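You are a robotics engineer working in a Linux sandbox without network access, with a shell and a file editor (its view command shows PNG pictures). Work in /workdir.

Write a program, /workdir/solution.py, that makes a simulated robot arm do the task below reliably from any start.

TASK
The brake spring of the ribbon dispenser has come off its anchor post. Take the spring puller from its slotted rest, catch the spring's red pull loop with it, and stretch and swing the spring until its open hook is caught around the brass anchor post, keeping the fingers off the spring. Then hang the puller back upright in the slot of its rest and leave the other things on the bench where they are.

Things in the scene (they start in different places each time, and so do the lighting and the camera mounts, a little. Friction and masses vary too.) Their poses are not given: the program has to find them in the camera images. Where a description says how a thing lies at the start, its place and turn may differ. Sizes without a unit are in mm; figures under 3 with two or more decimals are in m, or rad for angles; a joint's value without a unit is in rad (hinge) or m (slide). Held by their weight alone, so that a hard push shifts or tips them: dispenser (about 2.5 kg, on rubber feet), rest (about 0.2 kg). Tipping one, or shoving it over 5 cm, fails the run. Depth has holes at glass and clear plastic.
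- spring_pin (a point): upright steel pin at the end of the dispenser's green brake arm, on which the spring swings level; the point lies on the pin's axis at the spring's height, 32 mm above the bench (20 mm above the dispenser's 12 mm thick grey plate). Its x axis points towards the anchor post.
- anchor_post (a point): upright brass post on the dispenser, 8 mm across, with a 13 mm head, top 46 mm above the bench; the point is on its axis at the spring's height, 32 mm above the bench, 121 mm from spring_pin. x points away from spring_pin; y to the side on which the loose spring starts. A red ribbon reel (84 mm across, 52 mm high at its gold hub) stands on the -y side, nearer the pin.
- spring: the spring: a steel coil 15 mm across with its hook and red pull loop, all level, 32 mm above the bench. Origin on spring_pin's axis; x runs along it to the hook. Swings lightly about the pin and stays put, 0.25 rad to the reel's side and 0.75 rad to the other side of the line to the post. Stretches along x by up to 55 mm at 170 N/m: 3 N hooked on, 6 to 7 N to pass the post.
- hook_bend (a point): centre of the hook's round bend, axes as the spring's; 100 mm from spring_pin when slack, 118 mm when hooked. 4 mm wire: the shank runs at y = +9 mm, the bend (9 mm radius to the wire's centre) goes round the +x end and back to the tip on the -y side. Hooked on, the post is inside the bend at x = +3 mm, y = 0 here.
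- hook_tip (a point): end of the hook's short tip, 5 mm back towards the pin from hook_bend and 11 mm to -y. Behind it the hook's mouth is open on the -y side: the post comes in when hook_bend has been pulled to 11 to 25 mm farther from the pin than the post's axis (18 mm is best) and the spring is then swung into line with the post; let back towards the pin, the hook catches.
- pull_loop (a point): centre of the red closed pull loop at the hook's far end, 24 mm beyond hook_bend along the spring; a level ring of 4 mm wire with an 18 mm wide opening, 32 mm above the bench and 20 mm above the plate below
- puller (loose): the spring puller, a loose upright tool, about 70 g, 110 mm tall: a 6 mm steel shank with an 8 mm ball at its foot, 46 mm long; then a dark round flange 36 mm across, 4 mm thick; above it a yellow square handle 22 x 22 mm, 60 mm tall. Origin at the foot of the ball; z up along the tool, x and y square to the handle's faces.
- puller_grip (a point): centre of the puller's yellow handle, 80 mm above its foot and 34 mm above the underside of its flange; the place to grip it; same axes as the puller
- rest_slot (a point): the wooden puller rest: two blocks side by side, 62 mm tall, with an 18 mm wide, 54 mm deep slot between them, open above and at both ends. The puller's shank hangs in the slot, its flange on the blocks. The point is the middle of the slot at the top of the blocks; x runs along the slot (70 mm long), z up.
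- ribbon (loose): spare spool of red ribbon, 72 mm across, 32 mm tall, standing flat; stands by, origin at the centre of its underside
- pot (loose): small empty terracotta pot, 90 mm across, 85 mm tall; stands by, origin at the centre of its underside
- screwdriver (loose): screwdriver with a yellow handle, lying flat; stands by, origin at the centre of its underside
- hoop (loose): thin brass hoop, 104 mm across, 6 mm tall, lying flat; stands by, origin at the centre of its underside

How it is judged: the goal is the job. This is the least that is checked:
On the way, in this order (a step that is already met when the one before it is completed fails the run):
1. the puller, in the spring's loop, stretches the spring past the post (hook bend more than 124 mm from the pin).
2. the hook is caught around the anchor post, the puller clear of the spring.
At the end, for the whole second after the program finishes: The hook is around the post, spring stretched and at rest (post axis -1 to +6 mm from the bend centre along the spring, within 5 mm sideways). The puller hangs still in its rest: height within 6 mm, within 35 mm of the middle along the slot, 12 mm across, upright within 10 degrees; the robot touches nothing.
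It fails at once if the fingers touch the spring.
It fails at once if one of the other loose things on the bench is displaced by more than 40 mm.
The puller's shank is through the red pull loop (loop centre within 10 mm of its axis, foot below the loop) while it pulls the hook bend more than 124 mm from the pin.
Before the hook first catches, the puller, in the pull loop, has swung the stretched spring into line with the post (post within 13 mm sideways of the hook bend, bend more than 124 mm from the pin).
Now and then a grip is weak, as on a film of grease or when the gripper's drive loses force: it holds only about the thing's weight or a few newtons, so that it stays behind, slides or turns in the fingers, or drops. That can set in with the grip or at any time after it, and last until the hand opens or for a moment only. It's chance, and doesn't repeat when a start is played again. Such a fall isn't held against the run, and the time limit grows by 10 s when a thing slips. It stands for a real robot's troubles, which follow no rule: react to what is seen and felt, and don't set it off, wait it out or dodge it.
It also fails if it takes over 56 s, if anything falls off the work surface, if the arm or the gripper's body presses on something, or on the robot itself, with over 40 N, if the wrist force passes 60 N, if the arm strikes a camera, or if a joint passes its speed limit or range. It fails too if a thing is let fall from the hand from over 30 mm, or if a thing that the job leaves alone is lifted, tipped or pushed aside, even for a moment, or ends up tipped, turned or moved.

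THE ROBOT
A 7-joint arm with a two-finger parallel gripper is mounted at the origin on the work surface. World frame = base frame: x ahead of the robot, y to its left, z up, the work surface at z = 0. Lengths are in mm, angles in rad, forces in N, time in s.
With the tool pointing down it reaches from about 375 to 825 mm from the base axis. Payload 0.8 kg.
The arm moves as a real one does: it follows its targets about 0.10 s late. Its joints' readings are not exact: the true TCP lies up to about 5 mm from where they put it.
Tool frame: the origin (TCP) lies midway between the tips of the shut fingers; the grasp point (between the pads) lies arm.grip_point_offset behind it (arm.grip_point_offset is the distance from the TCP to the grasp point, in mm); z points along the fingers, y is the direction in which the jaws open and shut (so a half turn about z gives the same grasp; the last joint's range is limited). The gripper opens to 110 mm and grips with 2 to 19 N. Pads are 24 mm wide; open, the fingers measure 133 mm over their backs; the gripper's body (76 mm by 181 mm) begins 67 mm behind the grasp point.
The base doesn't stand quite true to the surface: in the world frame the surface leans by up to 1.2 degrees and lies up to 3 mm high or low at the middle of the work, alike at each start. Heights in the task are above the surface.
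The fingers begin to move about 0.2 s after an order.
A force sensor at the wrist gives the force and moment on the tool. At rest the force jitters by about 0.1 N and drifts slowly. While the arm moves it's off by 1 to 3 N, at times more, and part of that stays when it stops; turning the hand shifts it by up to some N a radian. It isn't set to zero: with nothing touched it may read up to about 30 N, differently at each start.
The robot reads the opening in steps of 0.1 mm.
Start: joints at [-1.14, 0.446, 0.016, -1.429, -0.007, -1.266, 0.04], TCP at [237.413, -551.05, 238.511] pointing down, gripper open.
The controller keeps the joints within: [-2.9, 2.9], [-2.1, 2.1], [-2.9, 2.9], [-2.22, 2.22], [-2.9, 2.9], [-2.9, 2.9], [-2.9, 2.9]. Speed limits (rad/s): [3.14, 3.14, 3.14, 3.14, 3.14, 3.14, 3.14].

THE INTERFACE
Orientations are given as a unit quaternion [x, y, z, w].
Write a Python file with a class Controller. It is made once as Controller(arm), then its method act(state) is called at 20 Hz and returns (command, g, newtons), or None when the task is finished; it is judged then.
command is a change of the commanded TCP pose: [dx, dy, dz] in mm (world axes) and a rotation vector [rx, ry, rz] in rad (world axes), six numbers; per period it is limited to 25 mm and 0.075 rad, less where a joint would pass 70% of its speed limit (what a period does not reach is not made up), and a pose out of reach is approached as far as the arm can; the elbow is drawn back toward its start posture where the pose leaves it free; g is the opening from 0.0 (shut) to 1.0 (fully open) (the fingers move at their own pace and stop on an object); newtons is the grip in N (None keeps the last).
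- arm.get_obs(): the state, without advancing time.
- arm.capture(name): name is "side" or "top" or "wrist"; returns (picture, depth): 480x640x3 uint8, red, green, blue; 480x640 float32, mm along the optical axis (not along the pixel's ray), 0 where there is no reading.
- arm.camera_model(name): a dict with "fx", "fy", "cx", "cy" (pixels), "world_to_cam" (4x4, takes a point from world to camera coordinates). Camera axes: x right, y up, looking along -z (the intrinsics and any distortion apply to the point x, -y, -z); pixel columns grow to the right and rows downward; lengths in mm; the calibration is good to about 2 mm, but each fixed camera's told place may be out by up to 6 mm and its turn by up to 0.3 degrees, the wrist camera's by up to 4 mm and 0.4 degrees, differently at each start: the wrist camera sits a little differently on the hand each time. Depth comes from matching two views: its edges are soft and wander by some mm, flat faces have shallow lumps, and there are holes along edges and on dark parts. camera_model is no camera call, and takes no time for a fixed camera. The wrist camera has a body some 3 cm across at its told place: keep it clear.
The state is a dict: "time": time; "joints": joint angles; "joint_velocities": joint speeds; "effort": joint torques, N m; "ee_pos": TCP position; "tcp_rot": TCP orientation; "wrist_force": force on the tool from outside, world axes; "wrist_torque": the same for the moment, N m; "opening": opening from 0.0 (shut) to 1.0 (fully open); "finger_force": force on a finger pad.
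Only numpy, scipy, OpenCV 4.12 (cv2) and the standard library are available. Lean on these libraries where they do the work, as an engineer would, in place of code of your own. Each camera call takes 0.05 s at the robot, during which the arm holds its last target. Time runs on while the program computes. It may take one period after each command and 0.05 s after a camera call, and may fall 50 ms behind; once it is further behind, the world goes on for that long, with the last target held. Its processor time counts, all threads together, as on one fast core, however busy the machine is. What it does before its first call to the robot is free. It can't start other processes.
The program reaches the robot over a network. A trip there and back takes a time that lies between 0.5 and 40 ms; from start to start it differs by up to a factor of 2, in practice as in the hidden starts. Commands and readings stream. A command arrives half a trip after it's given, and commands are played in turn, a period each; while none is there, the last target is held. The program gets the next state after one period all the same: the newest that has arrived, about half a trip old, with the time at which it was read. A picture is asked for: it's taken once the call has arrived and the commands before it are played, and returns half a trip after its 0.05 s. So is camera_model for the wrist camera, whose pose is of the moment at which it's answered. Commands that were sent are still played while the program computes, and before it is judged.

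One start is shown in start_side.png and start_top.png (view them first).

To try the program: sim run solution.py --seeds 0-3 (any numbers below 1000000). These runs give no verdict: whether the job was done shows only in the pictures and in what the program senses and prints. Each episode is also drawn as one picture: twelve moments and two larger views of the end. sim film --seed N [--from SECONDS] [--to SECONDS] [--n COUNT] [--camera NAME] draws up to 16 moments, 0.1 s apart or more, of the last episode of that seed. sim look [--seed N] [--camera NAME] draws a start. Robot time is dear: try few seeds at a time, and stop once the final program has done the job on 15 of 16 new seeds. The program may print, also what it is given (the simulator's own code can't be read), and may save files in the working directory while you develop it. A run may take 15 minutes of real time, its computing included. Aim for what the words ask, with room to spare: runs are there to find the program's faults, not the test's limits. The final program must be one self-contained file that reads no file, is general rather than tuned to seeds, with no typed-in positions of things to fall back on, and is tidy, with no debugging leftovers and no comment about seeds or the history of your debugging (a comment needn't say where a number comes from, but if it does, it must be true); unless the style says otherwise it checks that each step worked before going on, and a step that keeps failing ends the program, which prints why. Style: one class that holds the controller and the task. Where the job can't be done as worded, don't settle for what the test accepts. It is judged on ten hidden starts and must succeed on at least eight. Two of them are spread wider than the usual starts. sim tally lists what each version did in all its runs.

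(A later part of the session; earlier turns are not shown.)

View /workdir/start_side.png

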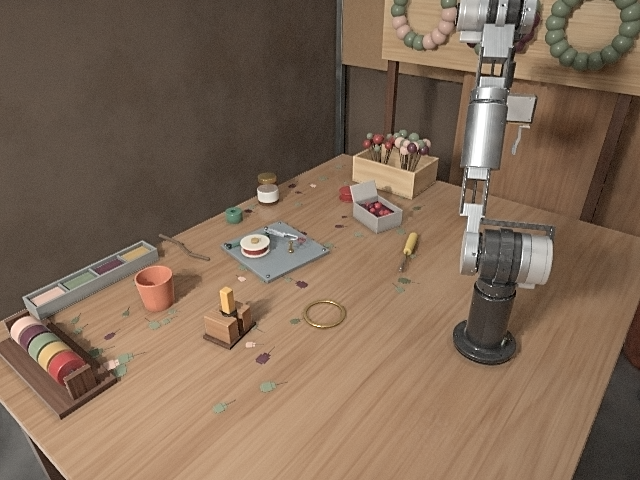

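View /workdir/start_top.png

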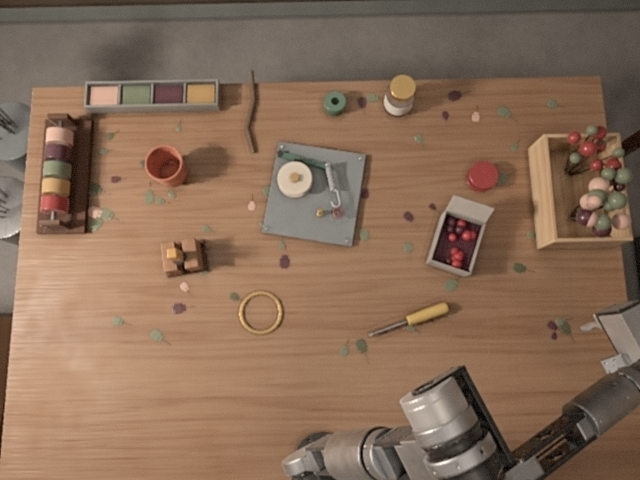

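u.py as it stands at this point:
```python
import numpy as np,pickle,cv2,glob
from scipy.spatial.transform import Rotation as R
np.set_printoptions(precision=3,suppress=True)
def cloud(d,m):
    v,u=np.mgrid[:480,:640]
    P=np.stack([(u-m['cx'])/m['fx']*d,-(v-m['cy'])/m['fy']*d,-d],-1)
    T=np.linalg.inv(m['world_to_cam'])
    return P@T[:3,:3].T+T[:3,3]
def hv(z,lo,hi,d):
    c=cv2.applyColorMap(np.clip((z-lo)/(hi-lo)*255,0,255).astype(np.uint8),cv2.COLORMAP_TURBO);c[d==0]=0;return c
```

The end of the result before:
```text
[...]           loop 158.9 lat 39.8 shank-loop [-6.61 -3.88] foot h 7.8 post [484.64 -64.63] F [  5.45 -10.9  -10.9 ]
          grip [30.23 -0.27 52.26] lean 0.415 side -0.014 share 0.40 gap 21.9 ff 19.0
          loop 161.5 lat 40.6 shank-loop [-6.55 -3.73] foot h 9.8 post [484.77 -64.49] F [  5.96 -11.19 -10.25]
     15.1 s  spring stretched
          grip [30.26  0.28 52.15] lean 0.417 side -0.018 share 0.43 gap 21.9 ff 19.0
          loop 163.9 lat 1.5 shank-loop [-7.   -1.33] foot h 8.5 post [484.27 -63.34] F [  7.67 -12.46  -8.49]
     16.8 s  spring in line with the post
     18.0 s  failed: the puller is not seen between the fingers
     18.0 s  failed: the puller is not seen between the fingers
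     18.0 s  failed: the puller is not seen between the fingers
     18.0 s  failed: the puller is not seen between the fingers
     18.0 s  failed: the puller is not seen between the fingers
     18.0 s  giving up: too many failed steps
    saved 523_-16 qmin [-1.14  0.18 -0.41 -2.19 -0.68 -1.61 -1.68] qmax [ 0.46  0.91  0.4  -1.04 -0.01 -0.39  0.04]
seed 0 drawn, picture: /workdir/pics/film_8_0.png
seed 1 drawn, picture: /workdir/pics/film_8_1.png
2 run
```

```bash
cd /workdir; cat > kin.py <<'E'
from u import *
from scipy.optimize import least_squares
S=[]
for f in glob.glob('d/r*.pkl'):
    rec,log,_=pickle.load(open(f,'rb'));S+=log[::4]
    for l in log[::20]: print(round(l['time'],1),l['joints'],l['ee_pos'])
q=np.array([s['joints'] for s in S]);p=np.array([s['ee_pos'] for s in S]);r=R.from_quat([s['tcp_rot'] for s in S])
def frames(q):
    F=[];c=R.identity(len(q))
    for i,(a,sg) in enumerate(zip('zyzyzyz',[1,1,1,-1,1,-1,1])):
        c=c*R.from_euler(a,sg*q[:,i:i+1]);F.append(c)
    return F
F=frames(q);print((F[-1].inv()*r).as_rotvec()[::30])
A=np.concatenate([np.tile(np.eye(3),(len(q),1,1))[:,:,2:]]+[F[i].as_matrix()[:,:,[0,2]] for i in (2,4,6)],2).reshape(-1,7)
x=np.linalg.lstsq(A,p.ravel(),rcond=None)[0];print(x,np.abs(A@x-p.ravel()).max())
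E
python3 kin.py
```

View /workdir/pics/film_8_0.png

```text
0.0 [-1.14   0.447  0.016 -1.43  -0.007 -1.266  0.04 ] [ 237.359 -550.681  237.763]
1.4 [-0.998  0.284  0.118 -1.689 -0.035 -1.167 -0.301] [ 307.196 -423.169  227.158]
2.4 [-0.587  0.189  0.35  -1.885 -0.075 -1.073 -0.871] [ 450.484 -154.52   201.848]
3.6 [-0.323  0.279  0.338 -1.809 -0.103 -1.071 -1.115] [509.208 -45.391 187.613]
4.6 [-0.416  0.648  0.037 -1.388 -0.33  -1.319 -0.933] [ 521.133 -328.992  154.163]
5.8 [-0.48   0.831 -0.046 -1.111 -0.22  -1.522 -0.636] [ 520.508 -390.956  139.942]
6.8 [-0.518  0.915 -0.039 -1.102 -0.169 -1.48  -0.481] [ 517.247 -397.646   78.791]
7.8 [-0.527  0.863 -0.022 -1.07  -0.182 -1.567 -0.488] [ 515.4   -396.538  129.202]
9.0 [-0.466  0.757 -0.002 -1.203 -0.259 -1.494 -0.642] [ 515.236 -364.862  155.173]
10.0 [-0.195  0.399  0.067 -1.827 -0.534 -0.98  -1.226] [ 505.216 -205.561  155.773]
11.0 [-0.053  0.235  0.071 -2.081 -0.607 -0.677 -1.65 ] [ 499.266 -109.029  153.746]
12.4 [ 0.068  0.33  -0.069 -2.109 -0.663 -0.556 -1.568] [ 499.73  -108.774  108.763]
13.6 [ 0.137  0.394 -0.162 -2.118 -0.648 -0.473 -1.575] [ 498.105 -110.142   81.654]
14.6 [ 0.203  0.364 -0.294 -2.187 -0.6   -0.4   -1.65 ] [ 462.409 -131.014   83.376]
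15.9 [ 0.318  0.376 -0.376 -2.184 -0.539 -0.436 -1.576] [ 449.553 -119.449   83.851]
17.1 [ 0.458  0.404 -0.408 -2.146 -0.459 -0.582 -1.326] [434.802 -83.076  83.917]
0.0 [-1.14   0.447  0.016 -1.43  -0.007 -1.266  0.04 ] [ 237.358 -550.68   237.769]
1.5 [-1.005  0.286  0.113 -1.678 -0.034 -1.176 -0.288] [ 303.555 -428.379  230.081]
2.5 [-0.601  0.174  0.341 -1.879 -0.066 -1.092 -0.859] [ 444.26  -162.518  210.56 ]
3.5 [-0.33   0.264  0.353 -1.803 -0.102 -1.092 -1.12 ] [507.659 -42.251 197.52 ]
4.6 [ 0.345  0.37   0.41  -1.808 -0.454 -1.238 -0.712] [449.742 220.786 170.858]
5.8 [ 0.584  0.518  0.248 -1.728 -0.45  -1.227 -0.567] [440.962 274.337 119.566]
6.8 [ 0.675  0.575  0.124 -1.74  -0.415 -1.146 -0.586] [437.808 270.95   83.585]
8.0 [ 0.73   0.488  0.05  -1.663 -0.351 -1.282 -0.68 ] [437.997 271.144 159.148]
9.0 [ 0.434  0.282 -0.187 -2.012 -0.459 -0.913 -1.212] [454.912  -9.453 157.387]
10.1 [ 0.299  0.354 -0.264 -2.085 -0.505 -0.686 -1.361] [457.454 -95.769 109.917]
11.4 [ 0.317  0.412 -0.287 -2.095 -0.514 -0.62  -1.329] [460.831 -94.748  85.055]
12.7 [ 0.375  0.373 -0.362 -2.181 -0.524 -0.567 -1.326] [ 425.594 -102.762   84.393]
14.1 [ 0.427  0.369 -0.425 -2.2   -0.494 -0.544 -1.357] [ 414.504 -105.313   84.872]
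15.1 [ 0.528  0.409 -0.417 -2.125 -0.365 -0.728 -1.092] [403.597 -61.187  85.556]
16.2 [ 0.562  0.456 -0.397 -2.039 -0.266 -0.855 -0.927] [407.104 -26.9    85.68 ]
17.5 [ 0.518  0.493 -0.366 -1.969 -0.253 -0.898 -0.925] [429.553 -24.92   85.52 ]
19.6 [ 0.476  0.495 -0.331 -1.958 -0.272 -0.899 -0.924] [437.535 -28.925  84.405]
21.0 [ 0.46   0.478 -0.311 -1.954 -0.285 -0.926 -0.917] [436.902 -29.279  91.889]
22.2 [ 0.481  0.366 -0.274 -1.901 -0.301 -1.088 -0.919] [436.72   -8.064 156.286]
23.2 [ 0.817  0.492 -0.052 -1.664 -0.303 -1.265 -0.711] [428.963 272.603 159.   ]
24.4 [ 0.835  0.576 -0.081 -1.712 -0.298 -1.136 -0.682] [429.481 271.379  96.304]
25.4 [ 0.848  0.596 -0.099 -1.719 -0.291 -1.11  -0.683] [429.323 270.858  84.425]
[[-0.    -0.    -3.142]
 [ 0.    -0.     3.142]
 [ 0.    -0.     3.142]
 [ 0.     0.     3.142]
 [-0.     0.     3.142]
 [-0.    -0.    -3.142]
 [ 0.     0.     3.142]]
[253.88   23.478 446.213  39.285 438.889  23.029 234.991] 24.72254040985257
```

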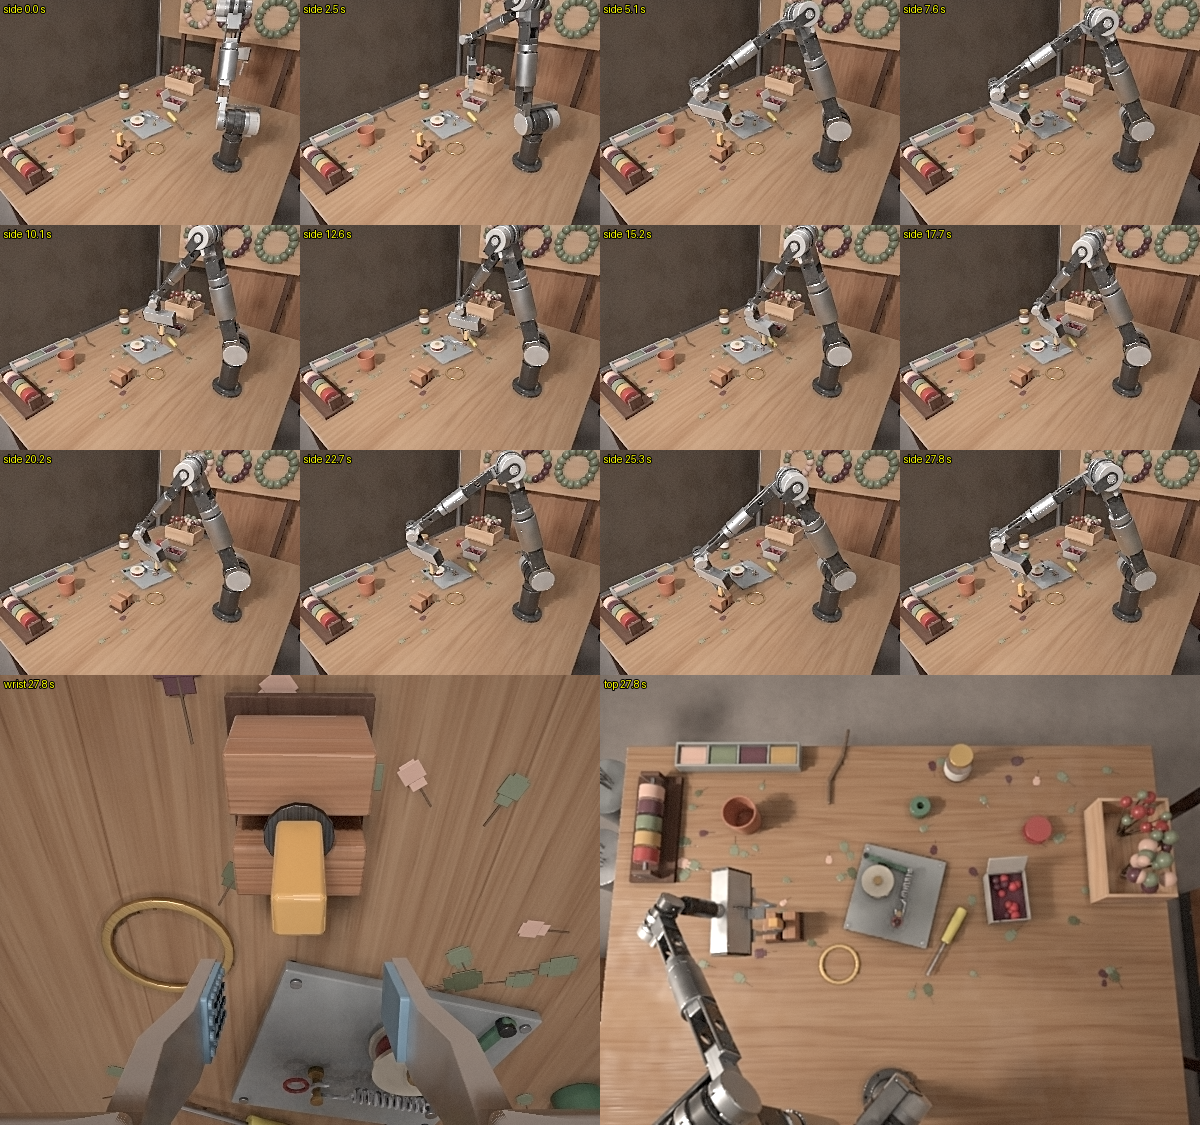

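```bash
cd /workdir; cat > kin.py <<'E'
from u import *
S=[]
for f in glob.glob('d/r*.pkl'):
    rec,log,_=pickle.load(open(f,'rb'));S+=log[::4]
q=np.array([s['joints'] for s in S]);p=np.array([s['ee_pos'] for s in S])
F=[];c=R.identity(len(q))
for i,(a,sg) in enumerate(zip('zyzyzyz',[1,1,1,-1,1,-1,1])):
    c=c*R.from_euler(a,sg*q[:,i:i+1]);F.append(c)
A=np.concatenate([np.tile(np.eye(3),(len(q),1,1))]+[f.as_matrix() for f in F],2).reshape(-1,24)
x=np.linalg.lstsq(A,p.ravel(),rcond=1e-6)[0];print(x.reshape(-1,3),np.abs(A@x-p.ravel()).max())
rec,log,_=pickle.load(open('d/r518_-12.pkl','rb'))
for l in log:
    if 11<l['time']<21: print(round(l['time'],2),l['ee_pos'].round(1),l['wrist_force'].round(1))
E
python3 kin.py
```

```bash
cd /workdir; for s in $(seq 10 33); do sim look --seed $s --camera top; done | awk '{print $2}' > l.txt; python3 -c "
import cv2,numpy as np
I=[cv2.imread(f.strip())[90:370,100:560] for f in open('l.txt')]
cv2.imwrite('m.png',np.vstack([np.hstack(I[i:i+4]) for i in range(0,24,4)]))"
```

View /workdir/m.png

```text
[[  0.      0.    115.09 ]
 [ -0.     32.2   115.09 ]
 [  0.     32.2   234.12 ]
 [ -0.    -25.22  234.12 ]
 [  0.    -25.22  207.835]
 [ -0.    -17.46  207.835]
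 [ -0.    -17.46  144.54 ]
 [ -0.     -0.    144.54 ]] 1.5916157281026244e-12
11.03 [462.8 -94.1 104.9] [  8.2  12.9 -30.5]
11.08 [464.  -94.1 102.2] [  8.2  13.  -31.5]
11.13 [464.1 -94.1  98.7] [  7.8  13.  -30.5]
11.18 [463.4 -94.2  94.9] [  7.3  14.  -31.9]
11.23 [462.5 -94.4  91.3] [  7.5  14.4 -30.9]
11.28 [461.7 -94.6  88.3] [  7.3  13.4 -31.1]
11.33 [461.2 -94.7  86.2] [  7.2  13.3 -31.4]
11.38 [460.8 -94.7  85.1] [  7.5  13.4 -31.2]
11.43 [460.8 -94.8  84.8] [  7.9  13.8 -31.2]
11.48 [460.9 -94.8  84.9] [  7.9  13.7 -31.2]
11.53 [460.9 -94.9  85. ] [  7.8  13.5 -30.7]
11.86 [460.7 -94.8  85. ] [  8.   13.8 -30.6]
11.91 [460.8 -94.7  85. ] [  8.5  13.5 -30.5]
11.96 [460.3 -94.6  84.6] [  8.9  13.6 -31.1]
12.01 [459.3 -94.7  84.1] [  8.2  13.  -31.5]
12.06 [457.7 -95.1  83.5] [  8.3  14.1 -31.4]
12.11 [455.7 -95.7  82.7] [  8.4  13.4 -30.9]
12.16 [453.4 -96.3  82.3] [  8.5  13.9 -31.6]
12.21 [451.  -96.9  82.4] [  8.7  13.1 -30.7]
12.26 [448.6 -97.4  82.8] [  8.9  15.  -31.1]
12.31 [445.9 -98.   83.2] [  9.7  14.  -31.1]
12.36 [443.1 -98.6  83.5] [ 10.5  14.8 -31.7]
12.41 [440.1 -99.3  83.8] [  9.6  14.8 -31.7]
12.46 [ 437.1 -100.    84. ] [ 10.2  14.9 -31. ]
12.51 [ 434.  -100.6   84.2] [ 11.3  15.7 -32. ]
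12.56 [ 431.  -101.3   84.2] [ 11.9  15.6 -31.6]
12.61 [ 428.2 -102.    84.3] [ 12.   15.6 -31.6]
12.66 [ 425.6 -102.8   84.4] [ 13.   14.5 -31.3]
12.71 [ 423.3 -103.4   84.5] [ 13.   14.3 -31.4]
12.76 [ 421.3 -103.9   84.4] [ 13.1  15.  -31.3]
12.81 [ 419.8 -104.3   84.4] [ 13.8  15.6 -31.8]
12.86 [ 418.9 -104.5   84.5] [ 13.7  14.9 -32. ]
12.91 [ 418.4 -104.6   84.5] [ 13.9  14.7 -32. ]
12.96 [ 418.4 -104.6   84.6] [ 14.2  14.8 -31.7]
13.01 [ 418.4 -104.5   84.6] [ 14.3  14.6 -31.8]
13.06 [ 418.4 -104.4   84.6] [ 14.2  14.8 -32. ]
13.28 [ 418.4 -104.4   84.6] [ 14.2  14.9 -32.1]
13.32 [ 418.3 -104.4   84.6] [ 14.2  14.7 -31.9]
13.38 [ 418.1 -104.4   84.6] [ 14.6  15.3 -32. ]
13.43 [ 417.2 -104.7   84.6] [ 14.4  15.7 -31.4]
13.47 [ 415.9 -105.2   84.8] [ 13.6  15.4 -31.7]
13.53 [ 415.  -105.7   84.9] [ 14.   15.5 -31.9]
13.57 [ 414.6 -105.9   85. ] [ 14.4  15.1 -32.2]
13.62 [ 414.7 -105.7   85.1] [ 14.4  15.1 -32.1]
13.68 [ 414.7 -105.6   85.1] [ 14.5  15.3 -31.9]
13.95 [ 414.7 -105.6   85.1] [ 14.4  15.3 -31.9]
14.0 [ 414.6 -105.5   85. ] [ 14.6  15.4 -31.5]
14.05 [ 414.5 -105.3   84.9] [ 14.4  15.5 -31.7]
14.1 [ 414.3 -105.2   84.8] [ 14.6  15.5 -31. ]
14.15 [ 413.5 -105.1   84.7] [ 14.5  15.9 -31.5]
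14.2 [ 412.6 -104.4   84.6] [ 14.9  15.2 -31.2]
14.25 [ 411.3 -103.3   84.4] [ 15.2  14.9 -31.2]
14.3 [ 410.  -101.8   84.3] [ 14.9  15.4 -31. ]
14.35 [ 409.2 -100.1   84.6] [ 15.3  15.  -31.4]
14.4 [408.7 -98.1  84.7] [ 15.6  13.8 -31.8]
14.45 [408.2 -95.9  84.9] [ 14.9  15.  -32.2]
14.5 [407.6 -93.6  84.9] [ 15.3  15.5 -31.2]
14.55 [407.  -91.3  85. ] [ 15.3  14.7 -32.2]
14.6 [406.3 -88.8  85.1] [ 15.  15. -32.]
14.65 [405.8 -86.2  85.1] [ 14.7  14.2 -32. ]
14.7 [405.2 -83.6  85.3] [ 15.   14.6 -32.7]
14.75 [404.7 -80.8  85.4] [ 14.7  13.9 -32. ]
14.8 [404.4 -77.7  85.4] [ 14.7  14.1 -31.4]
14.85 [404.1 -74.4  85.4] [ 14.2  14.2 -32.8]
14.9 [403.9 -71.1  85.5] [ 14.   13.5 -32.7]
14.95 [403.7 -67.8  85.5] [ 14.1  13.6 -32.3]
15.0 [403.6 -64.5  85.5] [ 14.   13.3 -32.6]
15.05 [403.6 -61.2  85.6] [ 14.   12.9 -31.1]
15.1 [403.6 -57.9  85.6] [ 14.1  14.8 -31.2]
15.15 [403.7 -54.8  85.6] [ 13.3  14.3 -32.3]
15.2 [403.9 -51.7  85.6] [ 14.6  13.  -32.1]
15.25 [404.1 -48.7  85.7] [ 14.6  14.  -32.3]
15.3 [404.3 -45.8  85.7] [ 13.8  13.1 -32.5]
15.35 [404.6 -43.1  85.7] [ 14.5  12.6 -32.9]
15.4 [404.9 -40.6  85.8] [ 14.2  12.9 -31.4]
15.45 [405.3 -38.2  85.8] [ 14.6  13.8 -31.4]
15.5 [405.6 -36.1  85.8] [ 14.2  12.6 -31.4]
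15.55 [405.9 -34.1  85.8] [ 13.8  12.  -32.5]
15.6 [406.3 -32.4  85.8] [ 14.6  12.3 -31.8]
15.65 [406.5 -30.9  85.9] [ 14.9  12.1 -32.4]
15.7 [406.8 -29.8  85.9] [ 14.1  13.1 -31.8]
15.75 [407.  -28.9  85.9] [ 14.7  12.8 -32.1]
15.8 [407.1 -28.3  85.9] [ 13.9  13.3 -32.2]
15.85 [407.2 -27.9  85.9] [ 13.7  13.  -32. ]
15.9 [407.2 -27.7  85.9] [ 13.8  12.9 -32.2]
15.95 [407.1 -27.5  85.9] [ 13.7  13.3 -32. ]
16.0 [407.1 -27.4  85.8] [ 13.7  13.1 -31.7]
16.21 [407.1 -26.9  85.7] [ 13.5  13.  -31.8]
16.26 [407.  -26.9  85.7] [ 13.6  12.7 -32. ]
16.31 [406.9 -26.4  85.9] [ 13.4  11.8 -32. ]
16.36 [407.2 -25.   86.1] [ 13.9  11.8 -32.2]
16.41 [408.1 -23.3  86.2] [ 13.1  12.2 -31.8]
16.46 [408.8 -22.1  86.2] [ 13.7  12.5 -31.7]
16.51 [409.1 -21.4  86.2] [ 14.   13.1 -32. ]
16.56 [409.  -21.1  86.1] [ 13.7  12.5 -32.2]
16.61 [408.9 -20.9  86.1] [ 14.   12.8 -32.2]
16.92 [408.9 -20.2  85.9] [ 13.6  12.7 -31.8]
16.97 [408.8 -20.2  85.9] [ 13.5  12.5 -31.9]
17.02 [408.9 -20.1  86. ] [ 13.4  12.8 -31.7]
17.07 [409.8 -20.   86. ] [ 13.3  12.3 -31.7]
17.12 [411.2 -20.2  86. ] [ 13.1  13.2 -30.9]
17.17 [413.1 -20.8  86. ] [ 12.6  13.1 -31.2]
17.22 [415.5 -21.5  86. ] [ 12.4  12.8 -32.2]
17.27 [418.  -22.4  86. ] [ 11.9  12.7 -31.3]
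17.32 [420.8 -23.3  86. ] [ 11.2  13.2 -31.5]
17.37 [423.5 -24.2  85.9] [ 11.   12.9 -31.8]
17.42 [426.4 -24.7  85.8] [ 10.1  13.2 -32. ]
17.47 [429.6 -24.9  85.5] [ 10.5  13.  -30.9]
17.52 [432.  -25.1  85.2] [  8.2  14.1 -31.8]
17.57 [433.3 -25.3  84.5] [  6.8  15.3 -32.3]
17.62 [434.5 -25.2  83.9] [  7.   14.8 -31.6]
17.67 [435.6 -25.   83.6] [  6.3  14.5 -31.2]
17.72 [436.4 -24.9  83.6] [  6.   15.1 -31.1]
17.77 [437.  -24.8  83.7] [  6.3  14.6 -31.1]
17.82 [437.4 -24.8  83.6] [  6.6  14.5 -30.7]
18.73 [439.  -24.6  83.8] [  7.1  14.6 -30.7]
18.78 [439.  -24.7  83.9] [  6.9  14.6 -30.6]
18.83 [439.3 -25.1  84.1] [  6.6  15.3 -30.8]
18.88 [439.8 -25.9  84.4] [  7.4  14.7 -30.7]
18.93 [440.4 -27.   84.8] [  7.4  14.5 -31.3]
18.98 [440.8 -27.9  85.2] [  7.2  13.8 -31.2]
19.03 [441.1 -28.2  85.4] [  6.9  14.  -31. ]
19.08 [441.3 -28.2  85.4] [  6.8  14.1 -31.2]
19.13 [441.4 -28.1  85.5] [  7.1  14.1 -30.8]
19.42 [439.4 -28.5  84.6] [  6.8  14.2 -31. ]
19.47 [439.1 -28.6  84.5] [  6.6  14.3 -31.2]
19.52 [438.6 -28.7  84.5] [  7.2  14.3 -30.6]
19.57 [437.5 -28.9  84.4] [  7.4  14.3 -30.8]
19.62 [436.2 -29.2  84.4] [  7.2  14.8 -30.9]
19.67 [435.2 -29.5  84.4] [  6.5  14.9 -31.1]
19.72 [434.8 -29.6  84.4] [  6.6  14.4 -30.4]
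19.77 [434.8 -29.6  84.4] [  7.   14.4 -30.5]
19.82 [434.9 -29.6  84.4] [  6.8  14.3 -30.4]
20.12 [435.  -29.6  84.3] [  6.7  14.6 -30.5]
20.17 [435.  -29.6  84.3] [  6.9  14.4 -30.4]
20.22 [435.1 -29.6  84.2] [  6.7  14.4 -30.4]
20.27 [434.9 -29.5  84. ] [  7.   14.2 -30.7]
20.32 [434.7 -29.6  83.9] [  7.1  14.4 -30.6]
20.37 [434.6 -29.6  83.9] [  6.6  14.  -30.5]
20.42 [435.1 -29.5  84. ] [  7.1  14.3 -30.8]
20.47 [435.7 -29.4  84.2] [  6.9  14.1 -30.9]
20.52 [436.3 -29.2  84.4] [  6.9  14.2 -30.8]
20.77 [437.9 -28.9  84.8] [  6.9  14.3 -30.9]
20.82 [437.9 -28.9  84.8] [  6.9  14.2 -30.8]
20.88 [437.6 -29.1  85. ] [  7.3  14.  -30.8]
20.93 [437.2 -29.2  85.8] [  6.3  14.1 -32.2]
20.98 [436.8 -29.3  88. ] [  7.5  13.7 -32. ]
```

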